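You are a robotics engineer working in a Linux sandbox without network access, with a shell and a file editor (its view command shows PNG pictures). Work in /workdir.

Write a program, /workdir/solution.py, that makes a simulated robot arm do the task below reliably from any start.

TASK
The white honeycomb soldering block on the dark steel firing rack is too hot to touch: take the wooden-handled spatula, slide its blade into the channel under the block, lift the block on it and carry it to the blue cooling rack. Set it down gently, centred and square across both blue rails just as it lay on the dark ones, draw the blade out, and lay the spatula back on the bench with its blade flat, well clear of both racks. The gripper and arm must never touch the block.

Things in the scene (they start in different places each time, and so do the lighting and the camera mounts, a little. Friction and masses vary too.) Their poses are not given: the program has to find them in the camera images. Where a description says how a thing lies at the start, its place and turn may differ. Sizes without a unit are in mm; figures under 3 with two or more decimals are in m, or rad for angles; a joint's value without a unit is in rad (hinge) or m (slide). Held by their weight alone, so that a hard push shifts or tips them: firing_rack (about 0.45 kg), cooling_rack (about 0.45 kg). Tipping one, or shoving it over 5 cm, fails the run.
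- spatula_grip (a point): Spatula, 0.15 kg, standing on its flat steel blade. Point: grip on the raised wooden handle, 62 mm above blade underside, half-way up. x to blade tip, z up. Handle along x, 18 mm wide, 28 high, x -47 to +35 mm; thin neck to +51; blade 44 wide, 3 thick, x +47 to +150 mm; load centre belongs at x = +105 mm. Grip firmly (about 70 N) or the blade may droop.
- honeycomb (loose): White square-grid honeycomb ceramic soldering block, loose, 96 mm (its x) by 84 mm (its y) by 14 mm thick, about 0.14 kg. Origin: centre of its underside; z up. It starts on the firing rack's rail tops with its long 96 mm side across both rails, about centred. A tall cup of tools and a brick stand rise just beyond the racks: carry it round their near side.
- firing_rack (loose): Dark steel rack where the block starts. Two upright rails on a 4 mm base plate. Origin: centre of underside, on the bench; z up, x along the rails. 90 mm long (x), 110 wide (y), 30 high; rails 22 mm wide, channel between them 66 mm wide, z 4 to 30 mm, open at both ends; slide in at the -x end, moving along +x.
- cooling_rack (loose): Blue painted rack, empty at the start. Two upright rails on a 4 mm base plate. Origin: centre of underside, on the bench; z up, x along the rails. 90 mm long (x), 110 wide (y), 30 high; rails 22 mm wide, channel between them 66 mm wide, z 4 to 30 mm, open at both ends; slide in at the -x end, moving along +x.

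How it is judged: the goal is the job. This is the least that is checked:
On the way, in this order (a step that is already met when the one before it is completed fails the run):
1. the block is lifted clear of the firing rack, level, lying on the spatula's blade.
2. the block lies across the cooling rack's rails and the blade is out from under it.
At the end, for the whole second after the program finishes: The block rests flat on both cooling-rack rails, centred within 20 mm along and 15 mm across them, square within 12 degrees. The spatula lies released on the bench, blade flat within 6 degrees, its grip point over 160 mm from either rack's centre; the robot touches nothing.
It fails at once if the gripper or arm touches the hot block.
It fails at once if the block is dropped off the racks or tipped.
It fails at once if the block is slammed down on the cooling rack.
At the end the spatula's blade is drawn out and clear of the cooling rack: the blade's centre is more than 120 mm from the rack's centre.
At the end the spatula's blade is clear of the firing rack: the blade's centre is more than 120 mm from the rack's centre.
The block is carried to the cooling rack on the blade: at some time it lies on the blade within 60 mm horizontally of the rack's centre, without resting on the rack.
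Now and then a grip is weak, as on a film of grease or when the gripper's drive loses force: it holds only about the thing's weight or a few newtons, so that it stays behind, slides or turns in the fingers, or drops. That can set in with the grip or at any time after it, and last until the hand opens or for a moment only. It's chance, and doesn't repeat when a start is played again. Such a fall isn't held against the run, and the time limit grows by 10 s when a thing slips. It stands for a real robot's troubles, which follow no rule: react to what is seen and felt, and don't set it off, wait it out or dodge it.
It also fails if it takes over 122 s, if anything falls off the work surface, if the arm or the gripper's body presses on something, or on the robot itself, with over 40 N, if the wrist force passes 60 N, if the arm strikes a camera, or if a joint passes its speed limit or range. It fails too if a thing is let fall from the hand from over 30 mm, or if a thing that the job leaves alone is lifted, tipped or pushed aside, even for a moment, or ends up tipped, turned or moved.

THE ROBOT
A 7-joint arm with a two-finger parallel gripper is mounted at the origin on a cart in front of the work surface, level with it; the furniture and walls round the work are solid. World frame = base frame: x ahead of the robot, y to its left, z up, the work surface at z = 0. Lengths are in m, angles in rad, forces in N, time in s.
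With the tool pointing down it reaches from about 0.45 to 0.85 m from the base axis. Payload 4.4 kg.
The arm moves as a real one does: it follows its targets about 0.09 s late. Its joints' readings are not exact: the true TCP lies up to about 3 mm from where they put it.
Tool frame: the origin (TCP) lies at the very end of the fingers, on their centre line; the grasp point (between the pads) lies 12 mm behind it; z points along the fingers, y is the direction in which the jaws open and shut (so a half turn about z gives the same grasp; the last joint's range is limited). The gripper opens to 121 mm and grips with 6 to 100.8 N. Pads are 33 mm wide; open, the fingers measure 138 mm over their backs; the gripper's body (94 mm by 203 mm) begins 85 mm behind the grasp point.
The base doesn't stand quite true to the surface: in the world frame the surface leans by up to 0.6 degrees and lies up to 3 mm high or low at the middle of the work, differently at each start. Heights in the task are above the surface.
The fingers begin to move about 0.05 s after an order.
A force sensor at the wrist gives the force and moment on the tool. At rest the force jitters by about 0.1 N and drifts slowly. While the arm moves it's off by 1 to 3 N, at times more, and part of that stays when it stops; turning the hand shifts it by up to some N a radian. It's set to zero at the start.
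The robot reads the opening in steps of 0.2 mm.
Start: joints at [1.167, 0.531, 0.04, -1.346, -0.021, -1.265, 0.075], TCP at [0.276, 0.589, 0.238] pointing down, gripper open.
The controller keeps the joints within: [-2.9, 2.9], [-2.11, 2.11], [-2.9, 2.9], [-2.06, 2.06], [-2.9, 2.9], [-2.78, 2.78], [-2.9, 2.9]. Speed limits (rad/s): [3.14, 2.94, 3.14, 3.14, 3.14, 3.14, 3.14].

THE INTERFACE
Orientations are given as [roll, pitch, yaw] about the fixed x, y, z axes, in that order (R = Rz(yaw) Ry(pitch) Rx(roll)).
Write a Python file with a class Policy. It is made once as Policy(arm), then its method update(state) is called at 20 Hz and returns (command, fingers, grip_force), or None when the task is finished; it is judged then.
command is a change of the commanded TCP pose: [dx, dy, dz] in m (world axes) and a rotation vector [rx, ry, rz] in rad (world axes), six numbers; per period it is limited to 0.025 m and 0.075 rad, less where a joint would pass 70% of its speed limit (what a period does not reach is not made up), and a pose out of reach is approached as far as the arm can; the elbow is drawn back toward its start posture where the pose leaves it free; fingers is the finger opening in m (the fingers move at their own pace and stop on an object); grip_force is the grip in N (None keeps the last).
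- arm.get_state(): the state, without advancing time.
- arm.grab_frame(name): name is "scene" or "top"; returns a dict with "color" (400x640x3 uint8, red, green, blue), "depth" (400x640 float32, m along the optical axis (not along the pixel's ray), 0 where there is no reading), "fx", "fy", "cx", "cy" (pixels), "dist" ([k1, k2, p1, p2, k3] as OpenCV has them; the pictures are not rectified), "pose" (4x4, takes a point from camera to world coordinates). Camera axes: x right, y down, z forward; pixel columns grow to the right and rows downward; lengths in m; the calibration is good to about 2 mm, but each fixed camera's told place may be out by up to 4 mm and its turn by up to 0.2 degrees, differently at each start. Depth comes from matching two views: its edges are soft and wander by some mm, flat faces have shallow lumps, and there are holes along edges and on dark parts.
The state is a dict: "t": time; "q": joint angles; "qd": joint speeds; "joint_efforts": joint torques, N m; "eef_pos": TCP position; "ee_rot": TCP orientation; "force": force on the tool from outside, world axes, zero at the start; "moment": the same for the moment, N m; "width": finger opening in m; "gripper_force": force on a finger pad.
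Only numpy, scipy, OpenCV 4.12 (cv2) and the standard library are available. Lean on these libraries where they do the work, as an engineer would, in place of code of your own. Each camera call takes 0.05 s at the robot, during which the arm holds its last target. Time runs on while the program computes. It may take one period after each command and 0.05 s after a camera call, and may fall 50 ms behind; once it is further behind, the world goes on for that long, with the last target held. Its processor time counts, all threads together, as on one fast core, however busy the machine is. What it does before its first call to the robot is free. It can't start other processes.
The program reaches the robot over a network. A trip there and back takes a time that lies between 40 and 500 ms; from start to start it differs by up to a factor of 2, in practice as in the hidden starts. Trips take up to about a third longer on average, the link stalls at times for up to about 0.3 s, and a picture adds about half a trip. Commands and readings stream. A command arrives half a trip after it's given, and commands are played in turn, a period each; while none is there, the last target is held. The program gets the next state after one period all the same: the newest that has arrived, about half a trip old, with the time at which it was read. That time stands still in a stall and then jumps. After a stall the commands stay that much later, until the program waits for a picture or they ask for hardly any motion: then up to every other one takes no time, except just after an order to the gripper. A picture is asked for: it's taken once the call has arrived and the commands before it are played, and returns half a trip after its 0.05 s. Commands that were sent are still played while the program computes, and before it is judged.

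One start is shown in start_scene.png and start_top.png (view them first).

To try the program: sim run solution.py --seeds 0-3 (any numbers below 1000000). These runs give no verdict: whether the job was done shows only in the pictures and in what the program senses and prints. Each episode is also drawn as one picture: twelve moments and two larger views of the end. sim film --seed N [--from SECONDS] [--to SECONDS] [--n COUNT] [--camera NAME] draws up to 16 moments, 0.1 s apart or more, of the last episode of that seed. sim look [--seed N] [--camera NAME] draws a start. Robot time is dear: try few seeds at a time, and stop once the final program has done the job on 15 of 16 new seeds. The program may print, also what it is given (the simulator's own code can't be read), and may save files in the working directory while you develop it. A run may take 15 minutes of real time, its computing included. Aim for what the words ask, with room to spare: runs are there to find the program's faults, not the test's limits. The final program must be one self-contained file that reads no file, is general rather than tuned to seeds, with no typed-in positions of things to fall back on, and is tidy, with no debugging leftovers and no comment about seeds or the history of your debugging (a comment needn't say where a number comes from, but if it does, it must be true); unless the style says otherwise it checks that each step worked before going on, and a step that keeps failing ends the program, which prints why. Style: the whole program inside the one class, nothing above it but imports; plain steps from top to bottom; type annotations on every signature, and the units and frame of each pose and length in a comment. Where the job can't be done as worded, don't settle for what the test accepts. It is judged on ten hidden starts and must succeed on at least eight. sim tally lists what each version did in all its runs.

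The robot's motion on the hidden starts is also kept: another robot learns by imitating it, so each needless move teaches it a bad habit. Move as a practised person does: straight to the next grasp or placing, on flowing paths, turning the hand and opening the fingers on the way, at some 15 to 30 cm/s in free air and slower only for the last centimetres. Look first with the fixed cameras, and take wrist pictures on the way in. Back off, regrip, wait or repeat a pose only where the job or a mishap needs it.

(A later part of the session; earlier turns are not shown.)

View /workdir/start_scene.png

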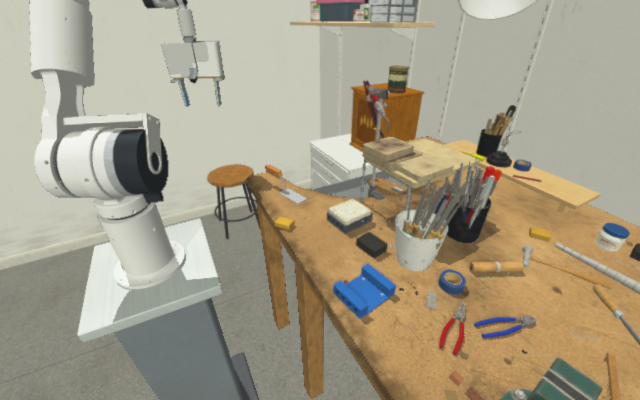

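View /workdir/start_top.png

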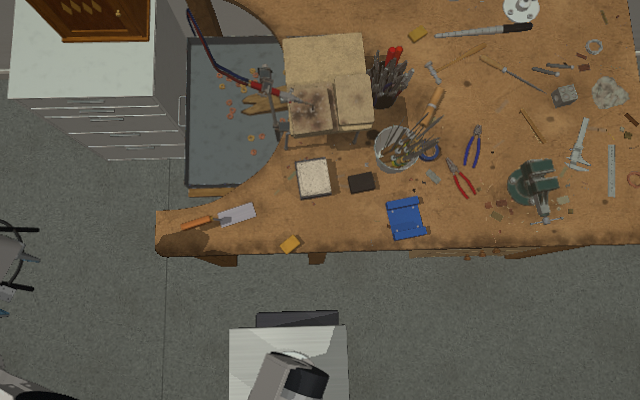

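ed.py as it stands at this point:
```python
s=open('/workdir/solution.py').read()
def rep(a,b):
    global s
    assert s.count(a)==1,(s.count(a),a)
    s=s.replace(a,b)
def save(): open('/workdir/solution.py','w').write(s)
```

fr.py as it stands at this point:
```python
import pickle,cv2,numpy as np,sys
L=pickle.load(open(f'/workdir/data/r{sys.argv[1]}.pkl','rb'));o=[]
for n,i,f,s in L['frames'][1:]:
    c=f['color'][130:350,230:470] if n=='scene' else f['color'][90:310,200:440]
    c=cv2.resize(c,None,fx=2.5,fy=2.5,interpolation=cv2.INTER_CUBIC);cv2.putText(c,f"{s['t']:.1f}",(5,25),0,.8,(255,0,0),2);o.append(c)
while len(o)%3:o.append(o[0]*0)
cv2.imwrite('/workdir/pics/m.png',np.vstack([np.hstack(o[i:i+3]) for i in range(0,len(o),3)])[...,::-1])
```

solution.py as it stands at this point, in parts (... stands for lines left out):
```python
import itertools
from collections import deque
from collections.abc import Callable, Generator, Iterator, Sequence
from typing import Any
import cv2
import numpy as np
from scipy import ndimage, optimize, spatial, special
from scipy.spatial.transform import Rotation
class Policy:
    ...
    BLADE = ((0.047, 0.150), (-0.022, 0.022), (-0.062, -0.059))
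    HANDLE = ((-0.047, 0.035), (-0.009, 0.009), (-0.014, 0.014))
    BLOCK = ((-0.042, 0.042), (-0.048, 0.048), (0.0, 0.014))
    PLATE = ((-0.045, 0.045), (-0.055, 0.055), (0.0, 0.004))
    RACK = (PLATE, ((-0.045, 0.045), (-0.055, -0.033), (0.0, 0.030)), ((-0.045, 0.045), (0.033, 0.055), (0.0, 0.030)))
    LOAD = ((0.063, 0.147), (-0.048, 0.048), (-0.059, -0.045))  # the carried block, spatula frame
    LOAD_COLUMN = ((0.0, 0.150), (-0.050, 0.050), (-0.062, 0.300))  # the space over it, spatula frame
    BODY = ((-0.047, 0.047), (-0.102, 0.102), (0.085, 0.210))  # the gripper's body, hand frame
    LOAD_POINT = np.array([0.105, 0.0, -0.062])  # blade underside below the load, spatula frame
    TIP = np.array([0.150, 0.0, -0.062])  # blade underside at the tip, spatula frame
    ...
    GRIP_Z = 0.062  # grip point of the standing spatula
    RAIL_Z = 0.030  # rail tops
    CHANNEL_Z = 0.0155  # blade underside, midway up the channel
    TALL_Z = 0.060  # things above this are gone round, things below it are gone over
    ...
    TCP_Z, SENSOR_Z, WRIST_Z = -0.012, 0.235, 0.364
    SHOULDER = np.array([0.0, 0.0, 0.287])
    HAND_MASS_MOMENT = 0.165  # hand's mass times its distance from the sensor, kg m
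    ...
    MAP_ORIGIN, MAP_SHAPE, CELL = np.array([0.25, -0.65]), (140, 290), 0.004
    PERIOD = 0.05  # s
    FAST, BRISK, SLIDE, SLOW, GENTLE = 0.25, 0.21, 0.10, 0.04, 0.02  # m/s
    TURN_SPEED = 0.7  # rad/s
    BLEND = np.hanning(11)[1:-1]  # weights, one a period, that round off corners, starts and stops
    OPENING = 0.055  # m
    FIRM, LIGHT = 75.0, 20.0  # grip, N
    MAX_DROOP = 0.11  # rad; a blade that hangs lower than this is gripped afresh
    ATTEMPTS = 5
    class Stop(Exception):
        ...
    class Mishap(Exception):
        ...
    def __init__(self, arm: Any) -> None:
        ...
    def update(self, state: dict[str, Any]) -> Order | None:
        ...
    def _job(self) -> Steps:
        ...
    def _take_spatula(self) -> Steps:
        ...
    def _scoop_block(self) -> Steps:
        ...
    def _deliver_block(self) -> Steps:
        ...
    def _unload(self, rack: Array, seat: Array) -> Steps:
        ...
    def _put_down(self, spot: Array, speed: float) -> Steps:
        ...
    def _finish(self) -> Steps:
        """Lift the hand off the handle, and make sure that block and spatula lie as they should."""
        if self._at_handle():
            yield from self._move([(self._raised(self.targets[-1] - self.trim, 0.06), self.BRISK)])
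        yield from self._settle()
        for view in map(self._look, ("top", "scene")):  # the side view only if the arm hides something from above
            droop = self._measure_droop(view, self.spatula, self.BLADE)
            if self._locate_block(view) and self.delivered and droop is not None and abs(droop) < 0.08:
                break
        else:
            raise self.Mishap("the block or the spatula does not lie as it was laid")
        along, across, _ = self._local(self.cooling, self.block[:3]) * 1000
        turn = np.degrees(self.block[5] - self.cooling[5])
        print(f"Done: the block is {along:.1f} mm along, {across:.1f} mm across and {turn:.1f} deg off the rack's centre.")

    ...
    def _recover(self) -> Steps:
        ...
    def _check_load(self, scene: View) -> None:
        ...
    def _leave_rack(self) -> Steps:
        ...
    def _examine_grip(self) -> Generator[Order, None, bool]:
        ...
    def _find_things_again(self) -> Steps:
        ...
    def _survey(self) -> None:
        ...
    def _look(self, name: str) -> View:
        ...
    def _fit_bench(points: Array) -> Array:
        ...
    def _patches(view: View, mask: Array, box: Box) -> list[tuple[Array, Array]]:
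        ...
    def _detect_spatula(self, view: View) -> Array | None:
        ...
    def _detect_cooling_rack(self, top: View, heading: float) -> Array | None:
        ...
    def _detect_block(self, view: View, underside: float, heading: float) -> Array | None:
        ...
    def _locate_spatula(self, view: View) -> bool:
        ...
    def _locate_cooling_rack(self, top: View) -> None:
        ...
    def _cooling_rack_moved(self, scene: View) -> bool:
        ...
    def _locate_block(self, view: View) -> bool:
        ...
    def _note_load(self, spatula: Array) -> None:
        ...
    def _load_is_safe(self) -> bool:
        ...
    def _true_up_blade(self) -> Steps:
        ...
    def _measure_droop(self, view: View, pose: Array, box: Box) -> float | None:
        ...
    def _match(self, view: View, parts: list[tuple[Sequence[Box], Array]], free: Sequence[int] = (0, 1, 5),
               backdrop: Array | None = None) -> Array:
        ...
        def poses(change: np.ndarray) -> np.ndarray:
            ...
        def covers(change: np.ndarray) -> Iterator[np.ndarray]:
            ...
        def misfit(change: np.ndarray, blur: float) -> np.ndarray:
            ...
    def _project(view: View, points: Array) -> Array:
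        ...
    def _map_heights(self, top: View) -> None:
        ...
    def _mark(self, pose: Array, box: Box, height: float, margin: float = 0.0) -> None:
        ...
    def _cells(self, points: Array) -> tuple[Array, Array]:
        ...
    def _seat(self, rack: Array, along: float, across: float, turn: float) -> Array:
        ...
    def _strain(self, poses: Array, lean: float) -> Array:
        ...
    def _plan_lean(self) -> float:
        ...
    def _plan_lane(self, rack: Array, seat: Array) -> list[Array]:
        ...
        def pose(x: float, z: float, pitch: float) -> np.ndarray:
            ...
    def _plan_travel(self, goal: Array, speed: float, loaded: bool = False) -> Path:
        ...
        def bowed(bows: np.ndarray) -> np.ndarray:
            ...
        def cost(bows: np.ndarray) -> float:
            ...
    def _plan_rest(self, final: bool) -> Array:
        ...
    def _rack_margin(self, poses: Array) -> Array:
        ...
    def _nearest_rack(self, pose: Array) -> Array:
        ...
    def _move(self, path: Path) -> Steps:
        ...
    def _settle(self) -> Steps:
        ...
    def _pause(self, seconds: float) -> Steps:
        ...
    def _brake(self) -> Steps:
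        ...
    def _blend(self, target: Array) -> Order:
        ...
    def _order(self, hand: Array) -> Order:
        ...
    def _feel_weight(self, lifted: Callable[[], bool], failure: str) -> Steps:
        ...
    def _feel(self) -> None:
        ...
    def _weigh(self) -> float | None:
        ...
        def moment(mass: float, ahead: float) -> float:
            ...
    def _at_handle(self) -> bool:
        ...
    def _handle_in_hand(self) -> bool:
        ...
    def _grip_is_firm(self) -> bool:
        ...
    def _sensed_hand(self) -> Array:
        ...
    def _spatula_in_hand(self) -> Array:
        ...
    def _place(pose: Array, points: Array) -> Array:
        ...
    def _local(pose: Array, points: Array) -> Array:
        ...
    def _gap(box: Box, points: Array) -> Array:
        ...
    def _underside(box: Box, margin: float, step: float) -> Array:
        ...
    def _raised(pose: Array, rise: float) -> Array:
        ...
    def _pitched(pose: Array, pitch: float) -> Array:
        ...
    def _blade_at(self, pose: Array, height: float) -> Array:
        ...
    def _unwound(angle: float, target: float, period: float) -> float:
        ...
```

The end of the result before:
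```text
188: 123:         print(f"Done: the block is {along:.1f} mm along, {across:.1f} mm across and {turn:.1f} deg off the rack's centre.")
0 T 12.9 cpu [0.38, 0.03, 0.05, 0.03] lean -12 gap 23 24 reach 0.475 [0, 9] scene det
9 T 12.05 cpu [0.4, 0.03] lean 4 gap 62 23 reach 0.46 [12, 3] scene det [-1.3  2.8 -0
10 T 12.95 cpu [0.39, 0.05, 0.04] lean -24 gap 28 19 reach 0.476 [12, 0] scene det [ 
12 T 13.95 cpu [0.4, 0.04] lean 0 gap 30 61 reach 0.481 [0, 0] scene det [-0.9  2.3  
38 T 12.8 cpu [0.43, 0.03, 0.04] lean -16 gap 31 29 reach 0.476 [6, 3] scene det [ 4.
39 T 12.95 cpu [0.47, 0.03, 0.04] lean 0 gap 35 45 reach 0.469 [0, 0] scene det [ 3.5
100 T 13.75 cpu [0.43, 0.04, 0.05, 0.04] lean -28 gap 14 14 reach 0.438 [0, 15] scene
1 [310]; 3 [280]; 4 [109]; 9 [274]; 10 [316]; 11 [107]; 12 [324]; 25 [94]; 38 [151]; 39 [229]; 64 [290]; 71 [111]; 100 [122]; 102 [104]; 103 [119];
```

```bash
cd /workdir; python3 - <<'E'
from ed import *
rep('''{turn:.1f} deg off the rack's centre.")''','''{turn:.1f} deg off centre.")''')
save()
E
md5sum solution.py; sim run solution.py --seeds 2000-2007
```

```text
0797250afbbf3ce86350bef69c0b9ec3  solution.py
seed 2000: ran (17.85 s, 0.38 s of it while the program computed)
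  peaks (forces smoothed over 0.04 s; joint_speed as a share of its limit): {'wrist_N': 3.4, 'joint_speed': 0.21}
  printed:
    Done: the block is -1.5 mm along, 1.0 mm across and -0.1 deg off centre.
seed 2001: ran (18.57 s, 0.33 s of it while the program computed)
  peaks (forces smoothed over 0.04 s; joint_speed as a share of its limit): {'wrist_N': 3.55, 'joint_speed': 0.28}
  printed:
    Done: the block is -2.6 mm along, 2.0 mm across and -0.2 deg off centre.
seed 2002: ran (17.67 s, 0.32 s of it while the program computed)
  peaks (forces smoothed over 0.04 s; joint_speed as a share of its limit): {'wrist_N': 4.14, 'joint_speed': 0.29}
  printed:
    Done: the block is -1.1 mm along, 0.1 mm across and -0.7 deg off centre.
seed 2003: ran (18.76 s, 0.38 s of it while the program computed)
  peaks (forces smoothed over 0.04 s; joint_speed as a share of its limit): {'wrist_N': 3.16, 'joint_speed': 0.33}
  printed:
    Done: the block is -2.1 mm along, 1.9 mm across and -0.3 deg off centre.
seed 2004: ran (22.93 s, 0.47 s of it while the program computed)
  peaks (forces smoothed over 0.04 s; joint_speed as a share of its limit): {'wrist_N': 10.72, 'joint_speed': 0.24}
  printed:
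    At 4.9 s the load on the wrist changed unexpectedly.
    Done: the block is -0.4 mm along, 0.8 mm across and 0.3 deg off centre.
seed 2005: ran (17.73 s, 0.31 s of it while the program computed)
  peaks (forces smoothed over 0.04 s; joint_speed as a share of its limit): {'wrist_N': 3.36, 'joint_speed': 0.23}
  printed:
    Done: the block is 2.0 mm along, -1.6 mm across and 0.6 deg off centre.
seed 2006: ran (17.25 s, 0.32 s of it while the program computed)
  peaks (forces smoothed over 0.04 s; joint_speed as a share of its limit): {'wrist_N': 3.47, 'joint_speed': 0.24}
  printed:
    Done: the block is -0.1 mm along, -0.1 mm across and 1.8 deg off centre.
seed 2007: ran (17.28 s, 0.31 s of it while the program computed)
  peaks (forces smoothed over 0.04 s; joint_speed as a share of its limit): {'wrist_N': 3.28, 'joint_speed': 0.26}
  printed:
    Done: the block is -1.5 mm along, 0.2 mm across and -0.6 deg off centre.
seed 2000 drawn, picture: /workdir/pics/film_49_2000.png
seed 2001 drawn, picture: /workdir/pics/film_49_2001.png
seed 2002 drawn, picture: /workdir/pics/film_49_2002.png
seed 2003 drawn, picture: /workdir/pics/film_49_2003.png
seed 2004 drawn, picture: /workdir/pics/film_49_2004.png
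seed 2005 drawn, picture: /workdir/pics/film_49_2005.png
seed 2006 drawn, picture: /workdir/pics/film_49_2006.png
seed 2007 drawn, picture: /workdir/pics/film_49_2007.png
8 run
```

View /workdir/pics/film_49_2004.png

```bash
cd /workdir; sim run solution.py --seeds 2008-2015; sim tally | tail -4
```

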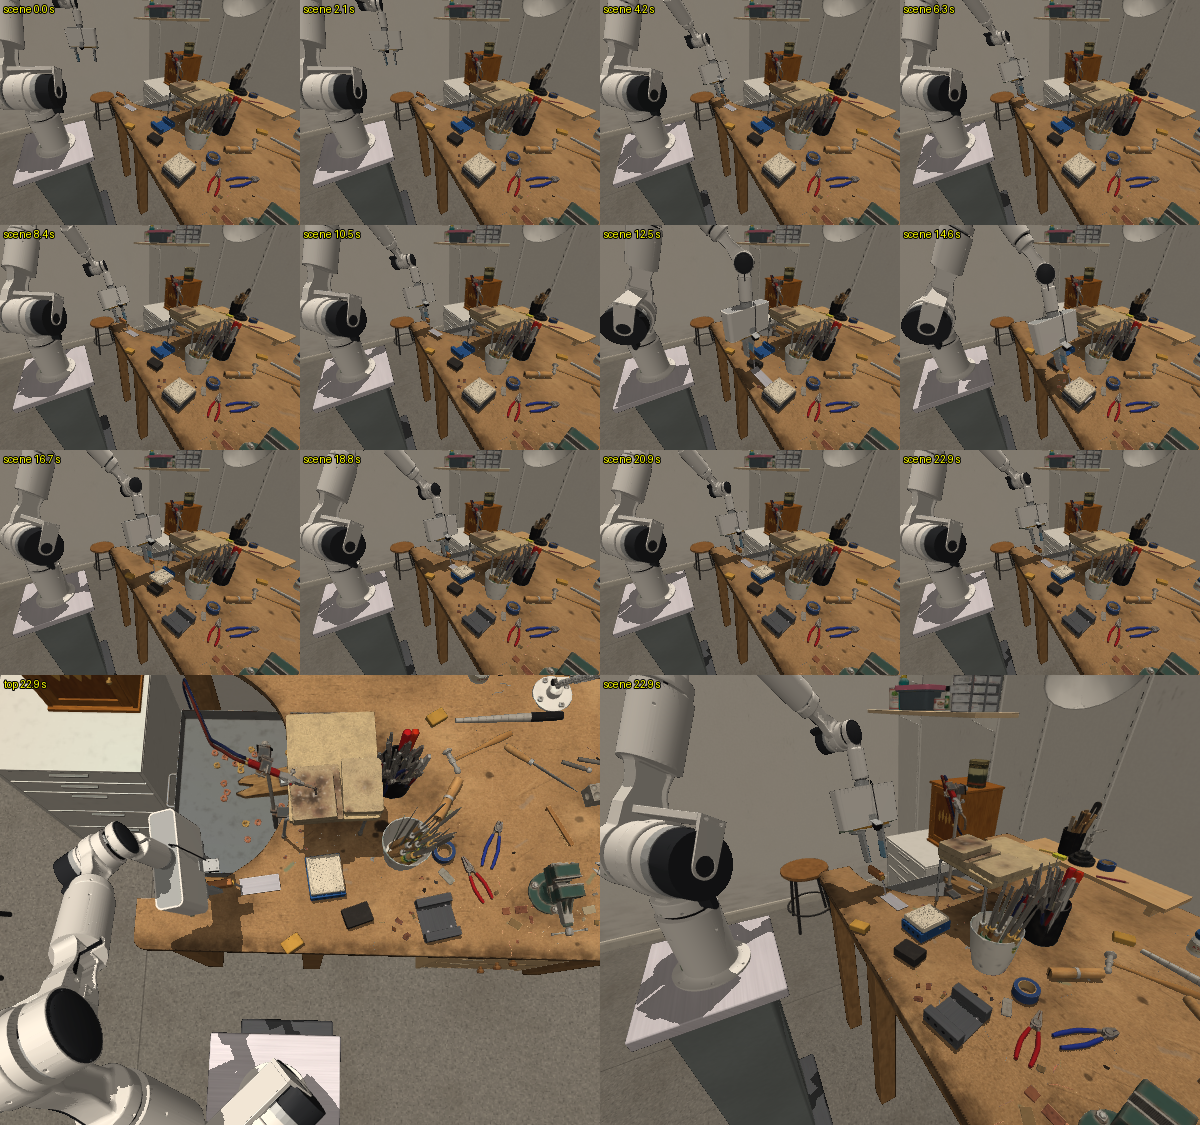

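```text
seed 2008: ran (16.7 s, 0.3 s of it while the program computed)
  peaks (forces smoothed over 0.04 s; joint_speed as a share of its limit): {'wrist_N': 3.14, 'joint_speed': 0.28}
  printed:
    Done: the block is -0.6 mm along, -0.6 mm across and 0.1 deg off centre.
seed 2009: ran (17.83 s, 0.25 s of it while the program computed)
  peaks (forces smoothed over 0.04 s; joint_speed as a share of its limit): {'wrist_N': 3.62, 'joint_speed': 0.21}
  printed:
    Done: the block is 0.5 mm along, -2.0 mm across and 1.1 deg off centre.
seed 2010: ran (30.71 s, 0.42 s of it while the program computed)
  peaks (forces smoothed over 0.04 s; joint_speed as a share of its limit): {'wrist_N': 5.71, 'joint_speed': 0.31}
  printed:
    At 9.7 s the grip gave way.
    Done: the block is -1.3 mm along, -0.3 mm across and 0.3 deg off centre.
seed 2011: ran (18.12 s, 0.35 s of it while the program computed)
  peaks (forces smoothed over 0.04 s; joint_speed as a share of its limit): {'wrist_N': 4.19, 'joint_speed': 0.3}
  printed:
    Done: the block is -2.1 mm along, 1.3 mm across and -0.3 deg off centre.
seed 2012: ran (19.01 s, 0.29 s of it while the program computed)
  peaks (forces smoothed over 0.04 s; joint_speed as a share of its limit): {'wrist_N': 4.54, 'joint_speed': 0.22}
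  printed:
    Done: the block is 0.5 mm along, -2.0 mm across and 0.0 deg off centre.
seed 2013: ran (16.52 s, 0.38 s of it while the program computed)
  peaks (forces smoothed over 0.04 s; joint_speed as a share of its limit): {'wrist_N': 4.11, 'joint_speed': 0.32}
  printed:
    Done: the block is -1.9 mm along, 1.7 mm across and 0.2 deg off centre.
seed 2014: ran (18.02 s, 0.32 s of it while the program computed)
  peaks (forces smoothed over 0.04 s; joint_speed as a share of its limit): {'wrist_N': 3.36, 'joint_speed': 0.25}
  printed:
    Done: the block is 1.4 mm along, -2.1 mm across and 1.6 deg off centre.
seed 2015: ran (17.58 s, 0.28 s of it while the program computed)
  peaks (forces smoothed over 0.04 s; joint_speed as a share of its limit): {'wrist_N': 4.65, 'joint_speed': 0.27}
  printed:
    Done: the block is -2.3 mm along, 2.0 mm across and -0.3 deg off centre.
seed 2008 drawn, picture: /workdir/pics/film_57_2008.png
seed 2009 drawn, picture: /workdir/pics/film_57_2009.png
seed 2010 drawn, picture: /workdir/pics/film_57_2010.png
seed 2011 drawn, picture: /workdir/pics/film_57_2011.png
seed 2012 drawn, picture: /workdir/pics/film_57_2012.png
seed 2013 drawn, picture: /workdir/pics/film_57_2013.png
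seed 2014 drawn, picture: /workdir/pics/film_57_2014.png
seed 2015 drawn, picture: /workdir/pics/film_57_2015.png
8 run
version 14, dev.py: 1 runs, on seeds 104; peak wrist force 4 N, highest fall 0 mm, largest shift of a thing to be left alone 0 mm
version 15, dev.py: 5 runs, on seeds 12,38-39,71,100; peak wrist force 16 N, highest fall 0 mm, largest shift of a thing to be left alone 0 mm
version 16, dev.py: 1 runs, on seeds 102; peak wrist force 4 N, highest fall 0 mm, largest shift of a thing to be left alone 0 mm
version 17, solution.py as it stands: 16 runs, on seeds 2000-2015; peak wrist force 11 N, highest fall 4 mm, largest shift of a thing to be left alone 0 mm
```

```bash
cd /workdir; python3 - <<'E'
import cv2,glob,numpy as np
o=[]
for s in range(2000,2016):
    im=cv2.imread(glob.glob(f'pics/film_*_{s}.png')[0])[800:990,120:490];im=cv2.resize(im,None,fx=1.3,fy=1.3,interpolation=cv2.INTER_CUBIC);cv2.putText(im,str(s),(400,235),0,.7,(0,255,255),2);o.append(im)
cv2.imwrite('pics/m.png',np.vstack([np.hstack(o[i:i+4]) for i in range(0,16,4)]))
E
sim film --seed 2010 --from 9 --to 22 --n 16 --camera scene; cp $(ls -t pics/part_*_2010.png | head -1) pics/x.png; sim tally; md5sum solution.py
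```

View /workdir/pics/m.png

View /workdir/pics/x.png

```text
picture: /workdir/pics/part_4_2010.png
versions 1-5: 26 runs
version 6, dev.py: 1 runs, on seeds 100; peak wrist force 5 N, highest fall 0 mm, largest shift of a thing to be left alone 0 mm
version 7, dev.py: 1 runs, on seeds 100; peak wrist force 6 N, highest fall 4 mm, largest shift of a thing to be left alone 3 mm
version 8, dev.py: 1 runs, on seeds 71; peak wrist force 4 N, highest fall 1 mm, largest shift of a thing to be left alone 18 mm
version 9, dev.py: 1 runs, on seeds 101; peak wrist force 31 N, highest fall 10 mm, largest shift of a thing to be left alone 0 mm
version 10, dev.py: 1 runs, on seeds 102; peak wrist force 6 N, highest fall 0 mm, largest shift of a thing to be left alone 0 mm
version 11, dev.py: 1 runs, on seeds 103; peak wrist force 5 N, highest fall 2 mm, largest shift of a thing to be left alone 32 mm
version 12, dev.py: 1 runs, on seeds 102; peak wrist force 9 N, highest fall 0 mm, largest shift of a thing to be left alone 0 mm
version 13, dev.py: 1 runs, on seeds 103; peak wrist force 7 N, highest fall 2 mm, largest shift of a thing to be left alone 0 mm
version 14, dev.py: 1 runs, on seeds 104; peak wrist force 4 N, highest fall 0 mm, largest shift of a thing to be left alone 0 mm
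version 15, dev.py: 5 runs, on seeds 12,38-39,71,100; peak wrist force 16 N, highest fall 0 mm, largest shift of a thing to be left alone 0 mm
version 16, dev.py: 1 runs, on seeds 102; peak wrist force 4 N, highest fall 0 mm, largest shift of a thing to be left alone 0 mm
version 17, solution.py as it stands: 16 runs, on seeds 2000-2015; peak wrist force 11 N, highest fall 4 mm, largest shift of a thing to be left alone 0 mm
0797250afbbf3ce86350bef69c0b9ec3  solution.py
```

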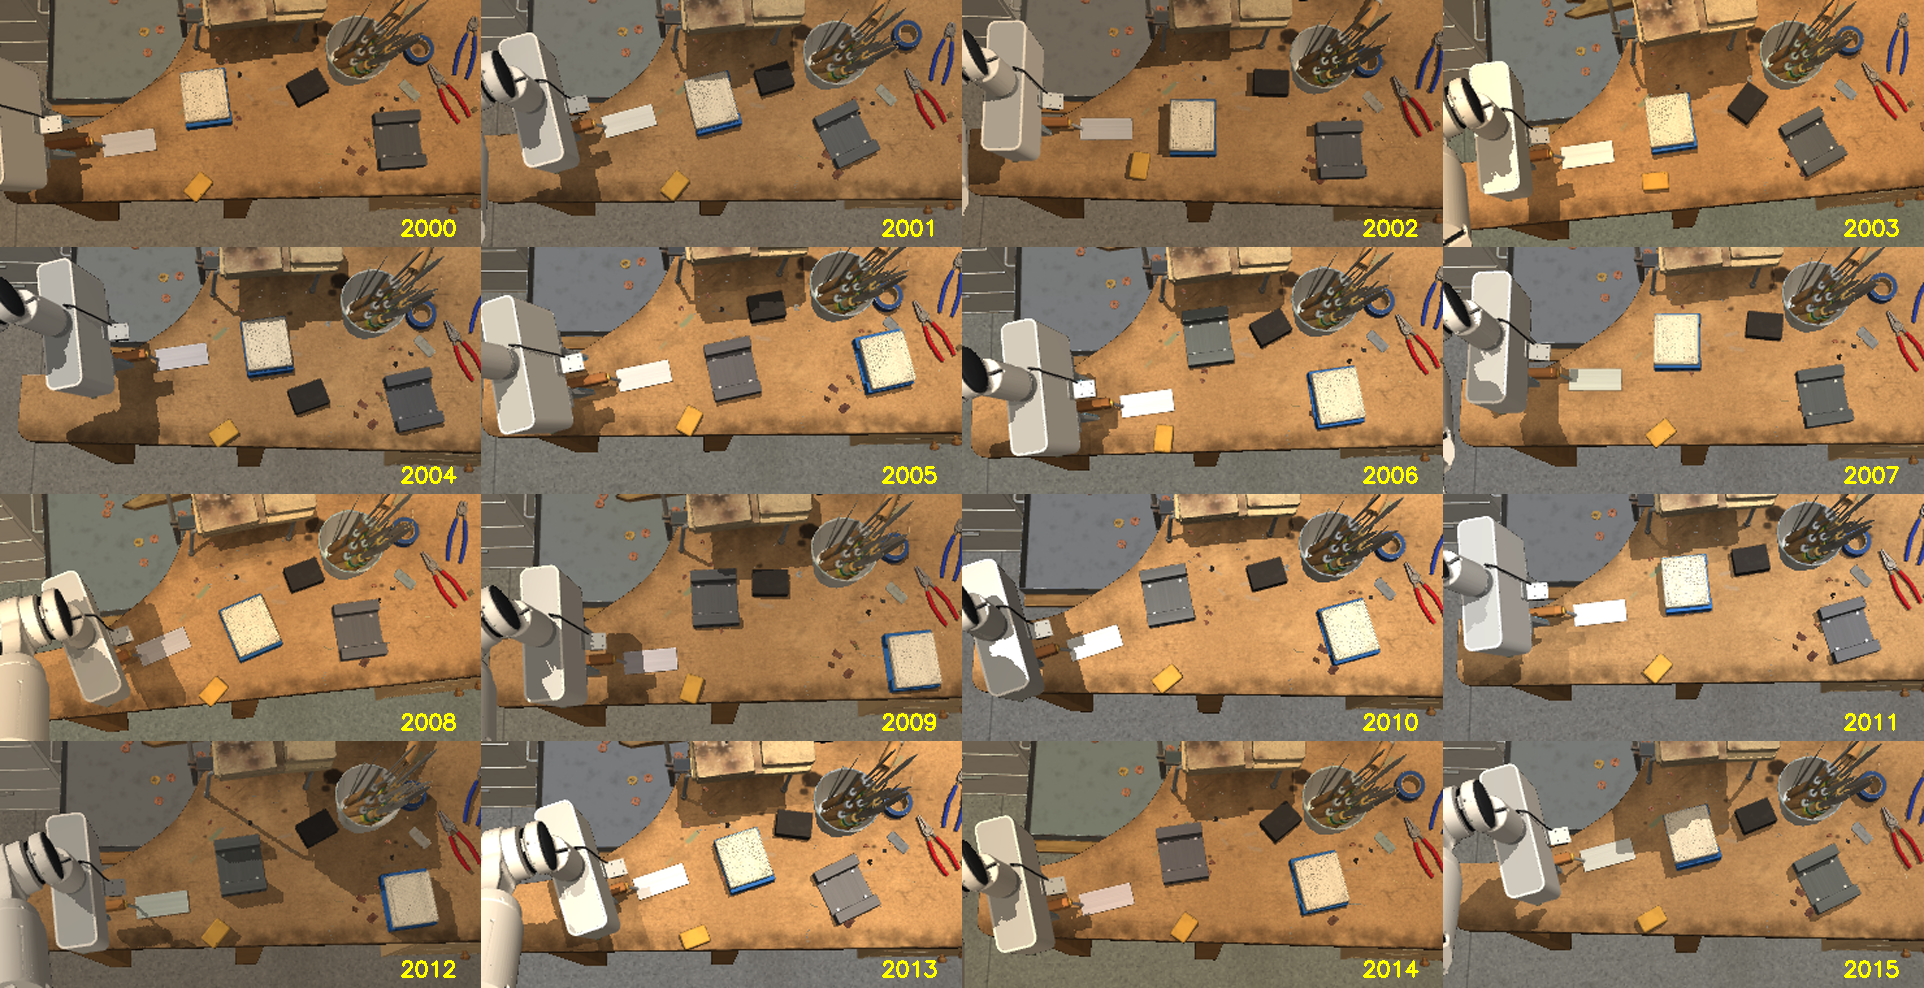

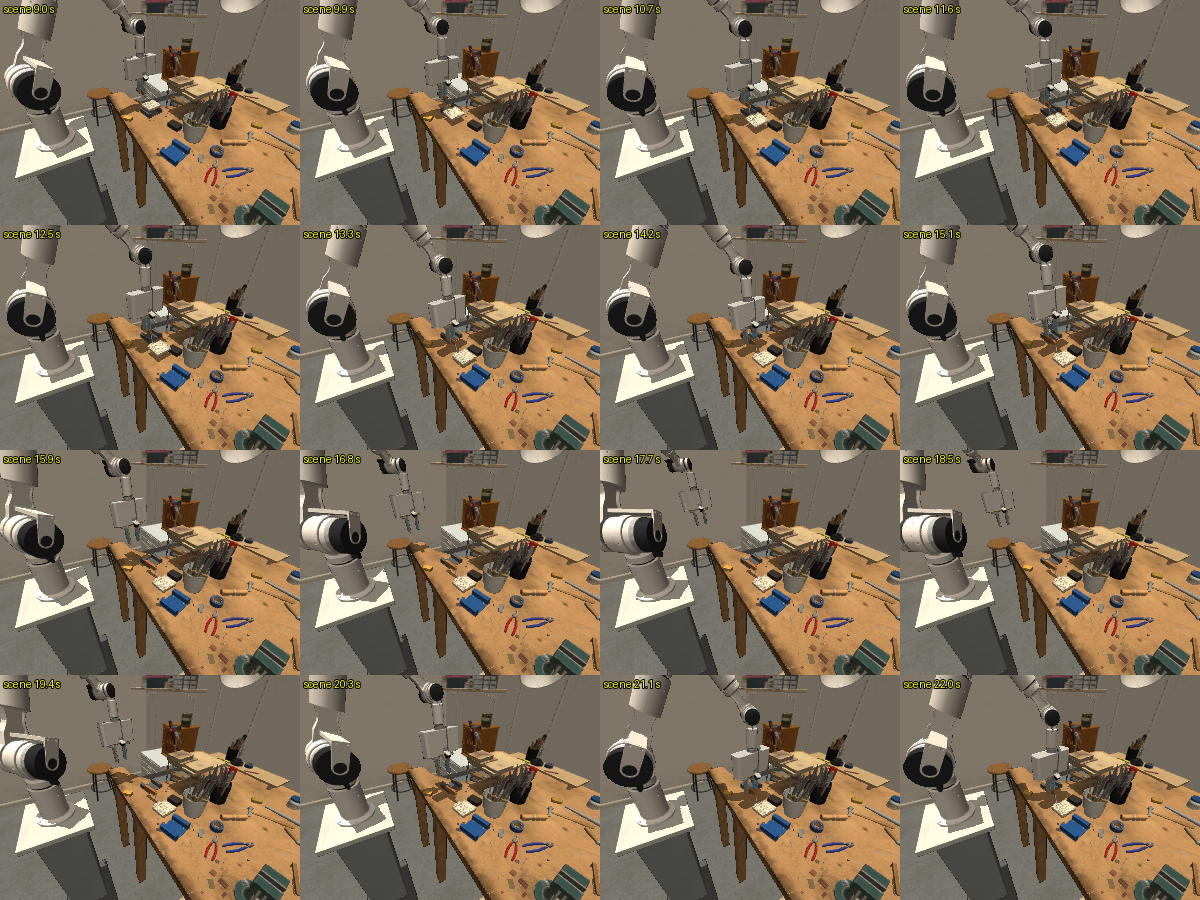

